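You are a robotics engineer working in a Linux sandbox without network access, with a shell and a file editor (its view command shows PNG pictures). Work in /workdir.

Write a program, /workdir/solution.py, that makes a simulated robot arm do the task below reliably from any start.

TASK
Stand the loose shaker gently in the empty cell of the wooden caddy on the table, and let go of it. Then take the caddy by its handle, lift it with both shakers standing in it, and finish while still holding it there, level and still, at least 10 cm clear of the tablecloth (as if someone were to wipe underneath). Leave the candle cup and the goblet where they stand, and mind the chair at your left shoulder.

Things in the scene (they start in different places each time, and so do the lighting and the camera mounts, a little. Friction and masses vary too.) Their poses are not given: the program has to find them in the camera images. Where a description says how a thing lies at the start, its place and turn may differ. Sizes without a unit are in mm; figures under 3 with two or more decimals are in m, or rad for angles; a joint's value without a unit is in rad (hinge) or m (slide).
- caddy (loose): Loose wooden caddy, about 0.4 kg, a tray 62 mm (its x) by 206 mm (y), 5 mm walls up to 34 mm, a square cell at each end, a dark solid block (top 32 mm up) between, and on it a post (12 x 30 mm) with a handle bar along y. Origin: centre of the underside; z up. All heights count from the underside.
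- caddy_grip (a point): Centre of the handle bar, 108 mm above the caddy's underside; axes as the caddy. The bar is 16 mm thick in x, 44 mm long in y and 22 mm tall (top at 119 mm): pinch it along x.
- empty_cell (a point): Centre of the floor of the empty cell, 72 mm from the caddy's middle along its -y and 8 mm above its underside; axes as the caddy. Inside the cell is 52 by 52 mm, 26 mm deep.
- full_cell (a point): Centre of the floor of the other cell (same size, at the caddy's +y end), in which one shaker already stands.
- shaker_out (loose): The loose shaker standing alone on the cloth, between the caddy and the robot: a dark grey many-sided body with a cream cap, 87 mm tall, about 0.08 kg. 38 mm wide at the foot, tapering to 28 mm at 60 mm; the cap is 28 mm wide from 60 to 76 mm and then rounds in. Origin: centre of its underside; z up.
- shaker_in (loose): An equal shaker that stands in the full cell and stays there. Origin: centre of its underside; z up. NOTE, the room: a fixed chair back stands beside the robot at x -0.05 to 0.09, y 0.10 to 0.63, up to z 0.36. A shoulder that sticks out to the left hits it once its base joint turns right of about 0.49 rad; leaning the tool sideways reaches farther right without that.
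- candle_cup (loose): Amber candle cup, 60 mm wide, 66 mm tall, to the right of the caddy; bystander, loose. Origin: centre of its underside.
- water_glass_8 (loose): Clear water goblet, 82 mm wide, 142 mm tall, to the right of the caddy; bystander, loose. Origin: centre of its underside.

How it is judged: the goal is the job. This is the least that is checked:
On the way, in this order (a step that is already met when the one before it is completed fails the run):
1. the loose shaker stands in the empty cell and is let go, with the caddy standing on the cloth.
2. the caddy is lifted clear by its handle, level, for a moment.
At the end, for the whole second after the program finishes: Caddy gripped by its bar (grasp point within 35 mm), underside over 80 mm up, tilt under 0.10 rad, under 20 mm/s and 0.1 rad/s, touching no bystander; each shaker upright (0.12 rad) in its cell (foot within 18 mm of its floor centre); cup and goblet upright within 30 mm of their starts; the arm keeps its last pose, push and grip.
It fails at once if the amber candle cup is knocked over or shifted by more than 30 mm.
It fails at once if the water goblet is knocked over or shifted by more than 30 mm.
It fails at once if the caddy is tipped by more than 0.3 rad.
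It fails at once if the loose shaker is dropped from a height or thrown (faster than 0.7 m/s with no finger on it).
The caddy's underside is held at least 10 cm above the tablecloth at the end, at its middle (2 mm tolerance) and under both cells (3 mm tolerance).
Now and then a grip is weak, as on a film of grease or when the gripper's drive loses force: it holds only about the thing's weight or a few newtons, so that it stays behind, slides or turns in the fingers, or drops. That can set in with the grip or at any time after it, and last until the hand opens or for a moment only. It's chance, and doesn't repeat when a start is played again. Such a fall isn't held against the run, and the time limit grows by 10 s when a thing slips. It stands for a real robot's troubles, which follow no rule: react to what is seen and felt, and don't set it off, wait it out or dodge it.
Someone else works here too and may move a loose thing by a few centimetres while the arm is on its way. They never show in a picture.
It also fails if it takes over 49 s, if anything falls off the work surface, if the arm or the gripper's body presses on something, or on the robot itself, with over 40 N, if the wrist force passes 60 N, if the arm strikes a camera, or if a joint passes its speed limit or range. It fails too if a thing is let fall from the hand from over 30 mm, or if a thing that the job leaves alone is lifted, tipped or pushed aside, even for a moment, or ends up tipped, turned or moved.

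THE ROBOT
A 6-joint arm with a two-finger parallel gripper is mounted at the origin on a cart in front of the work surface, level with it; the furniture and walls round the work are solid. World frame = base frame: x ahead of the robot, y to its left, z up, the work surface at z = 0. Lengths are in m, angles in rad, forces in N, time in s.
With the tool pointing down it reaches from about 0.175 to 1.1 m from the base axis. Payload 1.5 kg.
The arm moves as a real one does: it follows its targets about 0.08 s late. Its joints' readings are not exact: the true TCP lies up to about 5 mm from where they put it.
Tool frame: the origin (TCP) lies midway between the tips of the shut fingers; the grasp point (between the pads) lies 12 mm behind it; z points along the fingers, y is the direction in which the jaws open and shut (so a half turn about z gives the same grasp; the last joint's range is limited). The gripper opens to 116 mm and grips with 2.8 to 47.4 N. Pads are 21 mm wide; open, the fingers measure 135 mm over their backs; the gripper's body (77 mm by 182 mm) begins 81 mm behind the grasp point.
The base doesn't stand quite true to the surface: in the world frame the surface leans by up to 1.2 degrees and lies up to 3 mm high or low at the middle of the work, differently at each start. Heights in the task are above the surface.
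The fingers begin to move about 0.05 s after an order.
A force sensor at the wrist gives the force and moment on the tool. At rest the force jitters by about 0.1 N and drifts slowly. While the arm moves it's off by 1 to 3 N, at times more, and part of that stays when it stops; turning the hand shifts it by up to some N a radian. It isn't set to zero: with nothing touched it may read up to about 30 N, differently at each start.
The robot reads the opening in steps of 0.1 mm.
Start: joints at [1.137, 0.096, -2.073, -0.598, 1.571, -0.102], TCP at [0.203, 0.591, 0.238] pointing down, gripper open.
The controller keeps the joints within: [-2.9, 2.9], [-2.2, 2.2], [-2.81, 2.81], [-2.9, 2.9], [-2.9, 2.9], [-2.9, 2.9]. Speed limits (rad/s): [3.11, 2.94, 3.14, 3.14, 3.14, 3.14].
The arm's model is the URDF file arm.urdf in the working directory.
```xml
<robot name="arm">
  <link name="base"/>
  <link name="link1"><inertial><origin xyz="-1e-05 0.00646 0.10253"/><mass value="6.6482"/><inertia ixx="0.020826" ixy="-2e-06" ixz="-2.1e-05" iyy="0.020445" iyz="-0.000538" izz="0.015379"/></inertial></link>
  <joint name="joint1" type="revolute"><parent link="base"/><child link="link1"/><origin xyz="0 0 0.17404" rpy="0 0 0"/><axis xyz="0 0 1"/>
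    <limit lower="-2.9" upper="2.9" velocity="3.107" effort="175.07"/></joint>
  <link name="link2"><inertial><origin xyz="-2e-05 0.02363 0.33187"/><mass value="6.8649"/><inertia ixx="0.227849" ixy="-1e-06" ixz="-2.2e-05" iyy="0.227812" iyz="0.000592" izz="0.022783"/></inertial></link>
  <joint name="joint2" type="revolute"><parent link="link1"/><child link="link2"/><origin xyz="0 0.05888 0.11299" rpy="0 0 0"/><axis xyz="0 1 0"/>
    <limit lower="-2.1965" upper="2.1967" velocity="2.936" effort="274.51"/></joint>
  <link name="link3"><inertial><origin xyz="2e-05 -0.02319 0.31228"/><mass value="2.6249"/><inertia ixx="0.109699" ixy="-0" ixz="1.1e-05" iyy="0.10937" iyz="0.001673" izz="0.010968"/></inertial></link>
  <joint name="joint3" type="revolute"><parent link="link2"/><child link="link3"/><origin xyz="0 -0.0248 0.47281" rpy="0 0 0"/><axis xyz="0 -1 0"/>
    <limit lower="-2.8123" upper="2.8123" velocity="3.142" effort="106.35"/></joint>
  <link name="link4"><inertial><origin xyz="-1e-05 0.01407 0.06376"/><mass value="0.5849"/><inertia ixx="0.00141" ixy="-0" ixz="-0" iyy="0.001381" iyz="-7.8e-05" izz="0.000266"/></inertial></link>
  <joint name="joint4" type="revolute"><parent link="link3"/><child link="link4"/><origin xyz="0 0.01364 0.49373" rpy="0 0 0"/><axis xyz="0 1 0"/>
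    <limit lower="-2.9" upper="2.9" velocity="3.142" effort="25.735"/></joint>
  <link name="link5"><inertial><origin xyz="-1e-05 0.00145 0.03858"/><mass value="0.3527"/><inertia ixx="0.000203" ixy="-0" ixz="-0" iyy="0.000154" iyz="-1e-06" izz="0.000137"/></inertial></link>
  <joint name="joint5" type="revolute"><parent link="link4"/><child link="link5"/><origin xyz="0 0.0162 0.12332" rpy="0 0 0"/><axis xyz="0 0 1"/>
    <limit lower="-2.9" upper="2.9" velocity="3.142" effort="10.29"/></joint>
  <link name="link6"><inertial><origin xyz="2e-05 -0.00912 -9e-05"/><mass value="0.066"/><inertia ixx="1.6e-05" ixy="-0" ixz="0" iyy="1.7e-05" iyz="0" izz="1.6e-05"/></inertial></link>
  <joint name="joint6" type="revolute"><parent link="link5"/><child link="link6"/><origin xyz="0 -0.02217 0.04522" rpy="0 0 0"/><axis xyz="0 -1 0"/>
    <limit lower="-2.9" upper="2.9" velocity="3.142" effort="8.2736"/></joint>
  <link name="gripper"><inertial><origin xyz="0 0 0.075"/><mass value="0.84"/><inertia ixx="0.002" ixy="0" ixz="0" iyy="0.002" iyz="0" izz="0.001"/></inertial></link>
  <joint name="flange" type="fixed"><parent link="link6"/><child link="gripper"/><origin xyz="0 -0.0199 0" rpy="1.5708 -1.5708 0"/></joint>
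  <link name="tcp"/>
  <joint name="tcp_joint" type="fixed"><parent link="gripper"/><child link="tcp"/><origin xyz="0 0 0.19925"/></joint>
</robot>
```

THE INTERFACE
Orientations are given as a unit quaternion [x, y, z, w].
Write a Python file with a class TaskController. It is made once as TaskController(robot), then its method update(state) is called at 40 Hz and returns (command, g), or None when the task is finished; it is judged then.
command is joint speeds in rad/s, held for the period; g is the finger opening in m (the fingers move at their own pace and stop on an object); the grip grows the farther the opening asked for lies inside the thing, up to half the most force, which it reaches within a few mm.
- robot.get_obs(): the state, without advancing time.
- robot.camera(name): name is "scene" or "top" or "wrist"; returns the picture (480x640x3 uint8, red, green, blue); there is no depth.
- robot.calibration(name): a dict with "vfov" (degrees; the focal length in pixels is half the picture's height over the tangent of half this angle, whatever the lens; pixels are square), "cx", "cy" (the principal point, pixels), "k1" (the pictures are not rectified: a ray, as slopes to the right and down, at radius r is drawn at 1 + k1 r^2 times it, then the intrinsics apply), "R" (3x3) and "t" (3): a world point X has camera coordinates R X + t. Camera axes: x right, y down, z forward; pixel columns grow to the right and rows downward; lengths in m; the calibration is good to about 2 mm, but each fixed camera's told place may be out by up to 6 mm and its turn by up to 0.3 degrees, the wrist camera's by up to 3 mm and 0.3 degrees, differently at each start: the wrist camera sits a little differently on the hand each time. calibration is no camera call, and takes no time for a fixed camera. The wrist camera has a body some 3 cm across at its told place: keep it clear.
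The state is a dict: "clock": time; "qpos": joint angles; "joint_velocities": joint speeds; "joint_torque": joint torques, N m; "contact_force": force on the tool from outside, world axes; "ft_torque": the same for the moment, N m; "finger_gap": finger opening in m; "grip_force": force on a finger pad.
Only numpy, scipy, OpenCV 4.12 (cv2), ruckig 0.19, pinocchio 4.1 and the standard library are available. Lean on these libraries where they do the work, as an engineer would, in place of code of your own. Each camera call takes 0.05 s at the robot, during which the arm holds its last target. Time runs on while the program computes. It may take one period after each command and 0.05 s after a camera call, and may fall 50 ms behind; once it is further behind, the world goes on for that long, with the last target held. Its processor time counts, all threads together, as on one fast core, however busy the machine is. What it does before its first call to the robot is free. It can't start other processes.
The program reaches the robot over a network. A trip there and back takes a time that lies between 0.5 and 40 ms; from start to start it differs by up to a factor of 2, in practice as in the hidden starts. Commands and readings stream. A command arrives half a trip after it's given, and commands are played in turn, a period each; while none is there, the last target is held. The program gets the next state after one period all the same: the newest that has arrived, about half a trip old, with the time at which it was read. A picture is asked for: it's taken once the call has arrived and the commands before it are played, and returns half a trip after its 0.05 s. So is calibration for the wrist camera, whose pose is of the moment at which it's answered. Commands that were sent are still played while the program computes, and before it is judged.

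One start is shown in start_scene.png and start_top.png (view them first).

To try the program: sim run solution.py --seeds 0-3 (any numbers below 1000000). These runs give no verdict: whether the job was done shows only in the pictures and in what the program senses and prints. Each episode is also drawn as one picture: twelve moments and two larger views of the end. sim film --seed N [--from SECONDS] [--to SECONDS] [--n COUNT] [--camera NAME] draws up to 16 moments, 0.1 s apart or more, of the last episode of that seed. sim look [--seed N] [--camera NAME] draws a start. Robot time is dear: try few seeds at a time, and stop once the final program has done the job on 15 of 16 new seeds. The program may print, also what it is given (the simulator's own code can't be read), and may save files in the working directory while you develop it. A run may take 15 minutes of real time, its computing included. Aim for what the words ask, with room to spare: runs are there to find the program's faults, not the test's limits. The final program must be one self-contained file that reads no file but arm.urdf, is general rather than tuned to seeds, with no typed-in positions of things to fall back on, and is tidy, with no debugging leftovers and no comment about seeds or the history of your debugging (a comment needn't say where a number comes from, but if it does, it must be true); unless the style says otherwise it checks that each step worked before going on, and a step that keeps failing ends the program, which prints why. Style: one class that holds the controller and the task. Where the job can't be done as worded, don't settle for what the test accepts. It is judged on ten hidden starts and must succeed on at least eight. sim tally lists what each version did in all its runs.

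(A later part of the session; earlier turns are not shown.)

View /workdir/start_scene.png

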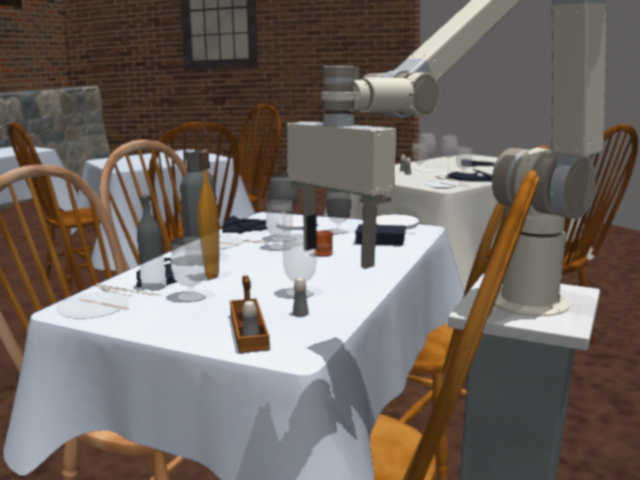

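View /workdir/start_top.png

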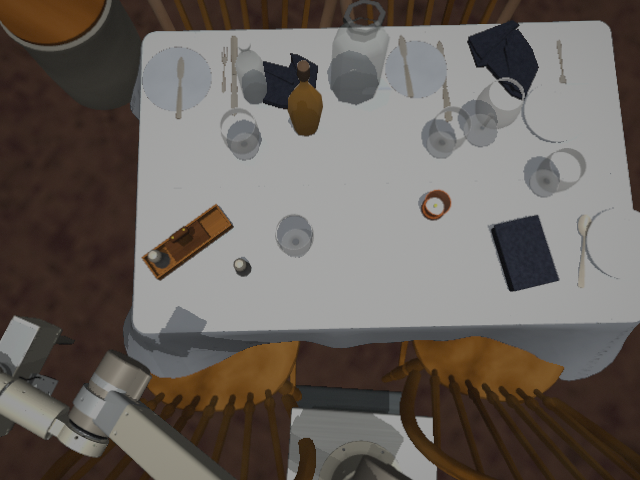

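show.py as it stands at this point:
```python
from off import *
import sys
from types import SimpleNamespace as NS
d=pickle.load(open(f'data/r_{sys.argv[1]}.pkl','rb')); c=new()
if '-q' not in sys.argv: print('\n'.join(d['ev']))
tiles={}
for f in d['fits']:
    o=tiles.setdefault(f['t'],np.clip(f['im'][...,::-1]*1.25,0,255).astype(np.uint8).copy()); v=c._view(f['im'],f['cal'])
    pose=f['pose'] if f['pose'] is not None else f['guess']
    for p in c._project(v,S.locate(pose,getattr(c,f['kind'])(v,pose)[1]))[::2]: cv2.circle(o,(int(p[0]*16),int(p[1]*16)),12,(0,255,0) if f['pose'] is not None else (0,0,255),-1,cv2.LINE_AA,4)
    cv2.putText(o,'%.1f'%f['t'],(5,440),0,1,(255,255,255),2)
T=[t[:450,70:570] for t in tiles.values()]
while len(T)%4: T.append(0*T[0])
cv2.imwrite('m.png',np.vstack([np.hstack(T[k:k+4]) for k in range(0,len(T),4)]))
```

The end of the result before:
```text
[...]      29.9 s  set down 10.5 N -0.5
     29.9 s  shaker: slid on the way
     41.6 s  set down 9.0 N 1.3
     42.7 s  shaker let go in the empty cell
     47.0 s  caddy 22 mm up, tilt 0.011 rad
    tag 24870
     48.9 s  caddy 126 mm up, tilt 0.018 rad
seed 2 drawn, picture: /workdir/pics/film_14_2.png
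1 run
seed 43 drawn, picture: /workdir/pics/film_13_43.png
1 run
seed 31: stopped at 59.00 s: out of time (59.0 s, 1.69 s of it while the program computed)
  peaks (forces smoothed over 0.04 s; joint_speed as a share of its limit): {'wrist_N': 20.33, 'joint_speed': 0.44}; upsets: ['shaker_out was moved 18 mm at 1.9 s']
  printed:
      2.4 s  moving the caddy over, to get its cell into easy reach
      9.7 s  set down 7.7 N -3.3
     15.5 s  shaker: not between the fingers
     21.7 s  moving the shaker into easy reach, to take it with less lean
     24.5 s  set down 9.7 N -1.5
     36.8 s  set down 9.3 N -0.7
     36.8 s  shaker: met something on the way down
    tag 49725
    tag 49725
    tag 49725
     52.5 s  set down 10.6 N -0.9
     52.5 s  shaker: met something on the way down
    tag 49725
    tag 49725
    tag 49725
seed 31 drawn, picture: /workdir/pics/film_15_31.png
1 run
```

```bash
cd /workdir; python3 show.py 24870; cp m.png m0.png; python3 show.py 49725; cp m.png m1.png
```

View /workdir/m0.png

View /workdir/m1.png

```text
0.06 map True [0.516  0.328  0.     1.0328 0.     0.    ] [0.514 0.156 0.    0.    0.    0.   ]
0.06 move 2.18s [ 0.425  0.317  0.22  -1.4    0.2  ] True
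2.59 fit _caddy_outline [0.99] d=[-1.7 -1.8 -2.8  0.5  0.   0. ]
2.59 fit _shaker_outline [0.8] d=[ 0.5 -1.6 -0.1  0.   0.   0. ]
2.59 SAY moving the caddy over, to get its cell into easy reach
2.59 move 1.33s [ 0.5064  0.3309  0.1598 -0.5375  0.3142] True
4.28 fit _caddy_outline [1.0] d=[ 0.7 -1.5 -0.3  0.1  0.   0. ]
4.28 move 0.88s [ 0.515   0.3247  0.1009 -0.5374  0.3142] True
5.51 fit _caddy_outline [1.0] d=[ 0.3  0.1  0.8 -1.1  0.   0. ]
6.38 move 0.38s [ 0.515   0.3247  0.1059 -0.5374  0.3142] True
6.76 move 1.00s [ 0.514   0.4061  0.1059 -0.5364  0.3142] True
7.91 move 1.05s [ 0.514   0.4061  0.0919 -0.5364  0.3142] False
9.06 SAY set down 6.5 N -2.7
9.36 move 0.97s [ 0.506   0.4109  0.1567 -0.5364  0.3142] True
10.69 fit _caddy_outline [1.0] d=[ 0.7  1.1 -1.   1.1  0.   0. ]
10.69 move 1.72s [ 0.5051  0.1802  0.15   -1.2217  1.1519] True
12.41 move 0.55s [ 0.5051  0.1802  0.1133 -1.2217  1.1519] True
13.31 fit _shaker_outline [0.88] d=[-0.4 -1.4  2.6  0.   0.   0. ]
13.31 move 0.90s [ 0.5141  0.153   0.0734 -1.2217  1.1519] True
14.57 fit _shaker_outline [0.85] d=[-0.3  1.1  3.4  0.   0.   0. ]
15.41 SAY moving the shaker into easy reach, to take it with less lean
15.41 move 0.47s [ 0.5141  0.153   0.0834 -1.2217  1.1519] True
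15.88 move 1.28s [ 0.4341  0.253   0.0834 -0.9217  1.1519] True
17.16 move 0.38s [ 0.4341  0.253   0.0784 -0.9217  1.1519] True
17.68 move 1.05s [ 0.4341  0.253   0.0644 -0.9217  1.1519] False
18.83 SAY set down 6.8 N -2.7
19.03 move 1.43s [ 0.4339  0.2541  0.0742 -1.0472  0.3665] True
20.82 fit _shaker_outline [0.56, 0.55, 0.37, 0.37] d=[-0.7  0.7  0.3  0.   0.   0. ]
20.82 move 0.40s [ 0.4331  0.2548  0.071  -1.0472  0.3665] True
21.99 move 0.88s [ 0.4331  0.2548  0.121  -1.0472  0.3665] True
23.22 fit _shaker_outline [0.29, 0.48, 0.37, 0.55] d=[-0.9 -0.3 -2.5  0.   0.   0. ]
23.22 move 1.23s [ 0.5074  0.3328  0.1232 -0.6981  0.3665] True
24.80 fit _caddy_outline [1.0] d=[ 0.1  0.7 -1.3  3.7  0.   0. ]
24.80 fit _shaker_outline [0.29, 0.39, 0.38, 0.34] d=None
24.80 move 0.50s [ 0.5074  0.3328  0.131  -0.6981  0.3665] True
25.30 move 1.18s [ 0.4331  0.2548  0.131  -1.0472  0.3665] True
26.48 move 1.02s [ 0.4331  0.2548  0.087  -1.0472  0.3665] True
27.65 move 2.15s [ 0.4331  0.2548  0.062  -1.0472  0.3665] False
29.90 SAY set down 10.5 N -0.5
29.90 SAY shaker: slid on the way
30.10 move 0.88s [ 0.4331  0.2548  0.1205 -1.0472  0.3665] True
30.98 move 1.00s [ 0.4741  0.3764  0.22   -1.      0.    ] True
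32.33 fit _caddy_outline [0.91] d=[-0.7  0.9 -0.6 -3.3  0.   0. ]
32.33 fit _shaker_outline [0.87] d=[-0.4  1.   0.1  0.   0.   0. ]
32.33 move 1.08s [ 0.4273  0.2651  0.127  -1.0472  0.3665] True
33.77 fit _shaker_outline [0.78] d=[-0.3  0.8  1.3  0.   0.   0. ]
33.77 move 0.94s [ 0.4324  0.2566  0.0702 -1.0472  0.3665] True
35.07 fit _shaker_outline [0.82] d=[ 0.3 -0.9  2.2  0.   0.   0. ]
35.91 move 0.88s [ 0.4324  0.2566  0.1202 -1.0472  0.3665] True
37.14 fit _shaker_outline [0.49, 0.48, 0.49, 0.59] d=[-0.6 -0.9 -3.1  0.   0.   0. ]
37.14 move 1.23s [ 0.5056  0.3356  0.121  -0.6981  0.3665] True
38.73 fit _caddy_outline [0.95] d=[ 1.1 -0.7 -0.1  3.2  0.   0. ]
38.73 fit _shaker_outline [0.3, 0.59, 0.32, 0.25] d=[-0.2  0.3  2.3  0.   0.   0. ]
38.73 move 1.09s [ 0.5773  0.373   0.121  -0.6981  0.3665] True
39.82 move 0.95s [ 0.5773  0.373   0.0817 -0.6981  0.3665] True
40.92 move 0.55s [ 0.5773  0.373   0.0677 -0.6981  0.3665] False
41.57 SAY set down 9.0 N 1.3
41.77 move 0.98s [ 0.5691  0.3799  0.1359 -0.6981  0.3665] True
42.74 SAY shaker let go in the empty cell
42.74 move 0.77s [ 0.5154  0.4081  0.1588 -0.5327  0.    ] True
43.87 fit _caddy_outline [0.94] d=[-0.5 -0.4  1.2 -5.2  0.   0. ]
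43.87 fit _shaker_outline [0.76] d=[2.1 2.5 0.1 0.  0.  0. ]
43.87 move 0.93s [ 0.5149  0.4077  0.1    -0.5379  0.    ] True
45.16 fit _caddy_outline [1.0] d=[-0.1 -0.   0.9  0.7  0.   0. ]
45.16 fit _shaker_outline [0.78] d=[ 1.9  2.7 -0.1  0.   0.   0. ]
46.09 move 0.60s [ 0.5149  0.4077  0.12   -0.5379  0.    ] True
47.05 fit _caddy_outline [1.0] d=[  0.1   0.1   2.   -1.2 -10.8   0.1]
47.05 SAY caddy 22 mm up, tilt 0.011 rad
0.06 map True [0.652  0.228  0.     0.7928 0.     0.    ] [0.444 0.166 0.    0.    0.    0.   ]
0.06 move 1.99s [ 0.458  0.272  0.22  -0.6    0.4  ] True
2.40 fit _caddy_outline [0.91] d=[-14.   -2.4  -1.    8.3   0.    0. ]
2.40 fit _shaker_outline [0.83] d=[-8.1 15.9 -0.   0.   0.   0. ]
2.40 SAY moving the caddy over, to get its cell into easy reach
2.40 move 1.27s [ 0.6188  0.2442  0.1466 -0.7697  1.0996] True
4.03 fit _caddy_outline [1.0] d=[ 1.7 -2.9  1.2 -9.   0.   0. ]
4.03 move 0.88s [ 0.6397  0.2228  0.1042 -0.7787  1.0996] True
5.26 fit _caddy_outline [0.93] d=[-0.2  0.5  1.   1.1  0.   0. ]
6.13 move 0.38s [ 0.6397  0.2228  0.1092 -0.7787  1.0996] True
6.51 move 1.80s [ 0.4782  0.3851  0.1092 -0.7708  1.0996] True
8.46 move 1.12s [ 0.4782  0.3851  0.0952 -0.7708  1.0996] False
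9.68 SAY set down 7.7 N -3.3
9.98 move 0.90s [ 0.459   0.4037  0.1445 -0.7708  1.0996] True
11.24 fit _caddy_outline [0.76] d=[-5.5  2.  -0.1 -4.2  0.   0. ]
11.24 move 0.80s [ 0.4165  0.4715  0.15   -0.7708  1.0996] True
12.04 move 1.10s [ 0.384   0.266   0.15   -1.0472  0.6807] True
13.14 move 0.72s [ 0.4265  0.1982  0.1262 -1.0472  0.6807] True
14.22 fit _shaker_outline [0.58, 0.63, 0.6, 0.45] d=[-1.5  1.  -1.1  0.   0.   0. ]
14.22 move 0.95s [ 0.4344  0.1829  0.074  -1.0472  0.6807] True
15.53 fit _shaker_outline [0.51, 0.49, 0.33, 0.26] d=None
15.53 SAY shaker: not between the fingers
15.63 move 0.87s [ 0.4344  0.1829  0.124  -1.0472  0.6807] True
16.51 move 1.08s [ 0.3035  0.2703  0.22   -0.6     0.2   ] True
17.93 fit _caddy_outline [0.8] d=[ 1.8  3.2 -5.5  6.6  0.   0. ]
17.93 fit _shaker_outline [0.74, 0.5, 0.74, 0.74] d=[ 1.2 -0.8 -0.3  0.   0.   0. ]
17.93 move 1.21s [ 0.4261  0.1985  0.1226 -1.0472  0.6807] True
19.50 fit _shaker_outline [0.66, 0.67, 0.63, 0.46] d=[-0.2 -0.4  0.2  0.   0.   0. ]
19.50 move 0.97s [ 0.4353  0.1818  0.0698 -1.0472  0.6807] True
20.82 fit _shaker_outline [0.62, 0.54, 0.51, 0.34] d=[0.  0.1 0.3 0.  0.  0. ]
21.68 SAY moving the shaker into easy reach, to take it with less lean
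21.68 move 0.47s [ 0.4353  0.1818  0.0798 -1.0472  0.6807] True
22.15 move 0.85s [ 0.3953  0.2218  0.0798 -1.0472  0.6807] True
23.00 move 0.38s [ 0.3953  0.2218  0.0748 -1.0472  0.6807] True
23.52 move 0.90s [ 0.3953  0.2218  0.0608 -1.0472  0.6807] False
24.52 SAY set down 9.7 N -1.5
24.73 move 0.90s [ 0.3954  0.2219  0.0699 -1.0472  0.3665] True
25.98 fit _shaker_outline [0.87] d=[-0.7  0.7  0.2  0.   0.   0. ]
26.76 move 0.88s [ 0.3954  0.2219  0.1199 -1.0472  0.3665] True
27.98 fit _shaker_outline [0.34, 0.77] d=[-3.2 -0.9  0.   0.   0.   0. ]
27.98 move 1.12s [ 0.4597  0.3035  0.1196 -0.8727  0.3665] True
29.47 fit _caddy_outline [0.92] d=[ 0.1 -0.8 -1.   0.7  0.   0. ]
29.47 fit _shaker_outline [0.34, 0.73, 0.73, 0.27] d=[0.1 0.1 0.7 0.  0.  0. ]
29.47 move 1.05s [ 0.53    0.3409  0.1196 -0.8727  0.3665] True
30.52 move 0.90s [ 0.53    0.3409  0.0809 -0.8727  0.3665] False
31.42 move 0.40s [ 0.53    0.3409  0.1299 -0.8727  0.3665] False
31.82 move 1.55s [ 0.3954  0.2219  0.1299 -1.0472  0.3665] True
33.37 move 1.02s [ 0.3954  0.2219  0.0859 -1.0472  0.3665] True
34.54 move 2.18s [ 0.3954  0.2219  0.0609 -1.0472  0.3665] False
36.82 SAY set down 9.3 N -0.7
36.82 SAY shaker: met something on the way down
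37.02 move 0.88s [ 0.3954  0.2219  0.1191 -1.0472  0.3665] True
37.89 move 1.00s [ 0.4046  0.3513  0.22   -1.4     0.    ] True
39.24 fit _caddy_outline [0.94] d=[ -16.3  -11.7   -0.2 -234.7    0.     0. ]
39.24 fit _shaker_outline [0.92] d=[-1.5  2.8  0.4  0.   0.   0. ]
39.24 move 1.07s [ 0.3878  0.2347  0.1267 -1.0472  0.3665] True
40.67 fit _shaker_outline [0.73, 0.64, 0.45, 0.7] d=[-0.  -1.7  0.5  0.   0.   0. ]
40.67 move 0.94s [ 0.3932  0.2237  0.0689 -1.0472  0.3665] True
41.97 fit _shaker_outline [0.95] d=[ 0.4 -0.6 -0.3  0.   0.   0. ]
42.79 move 0.88s [ 0.3932  0.2237  0.1189 -1.0472  0.3665] True
44.02 fit _shaker_outline [0.71, 0.36, 0.41, 0.71] d=[-3.  -1.5  0.3  0.   0.   0. ]
44.02 move 0.93s [ 0.4293  0.2815  0.1188 -1.0472  0.3665] True
45.30 fit _caddy_outline [0.76] d=[ 1.3 -2.2 -0.6 -1.3  0.   0. ]
45.30 fit _shaker_outline [0.74, 0.74, 0.28, 0.34] d=[0.  0.  0.2 0.  0.  0. ]
45.30 move 1.08s [ 0.5007  0.3175  0.1188 -1.0472  0.3665] True
46.38 move 0.60s [ 0.5007  0.3175  0.081  -1.0472  0.3665] False
46.98 move 0.70s [ 0.5007  0.3175  0.1289 -1.0472  0.3665] True
47.68 move 1.32s [ 0.3932  0.2237  0.1289 -1.0472  0.3665] True
49.01 move 1.02s [ 0.3932  0.2237  0.0849 -1.0472  0.3665] True
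50.18 move 2.20s [ 0.3932  0.2237  0.0599 -1.0472  0.3665] False
52.48 SAY set down 10.6 N -0.9
52.48 SAY shaker: met something on the way down
52.68 move 0.88s [ 0.3932  0.2237  0.118  -1.0472  0.3665] True
53.56 move 1.05s [ 0.4565  0.3746  0.22   -1.      0.    ] True
54.97 fit _caddy_outline [0.97] d=[-0.8  0.5  1.5 24.8  0.   0. ]
54.97 fit _shaker_outline [0.85] d=[-0.5  0.5  0.1  0.   0.   0. ]
54.97 move 1.14s [ 0.3877  0.2328  0.1273 -1.0472  0.3665] True
56.46 fit _shaker_outline [0.75] d=[-0.4  0.5  0.7  0.   0.   0. ]
56.46 move 0.94s [ 0.3927  0.224   0.0699 -1.0472  0.3665] True
57.76 fit _shaker_outline [0.97] d=[ 0.6 -0.9 -1.1  0.   0.   0. ]
57.76 move 0.35s [ 0.3933  0.2231  0.0681 -1.0472  0.3665] True
```

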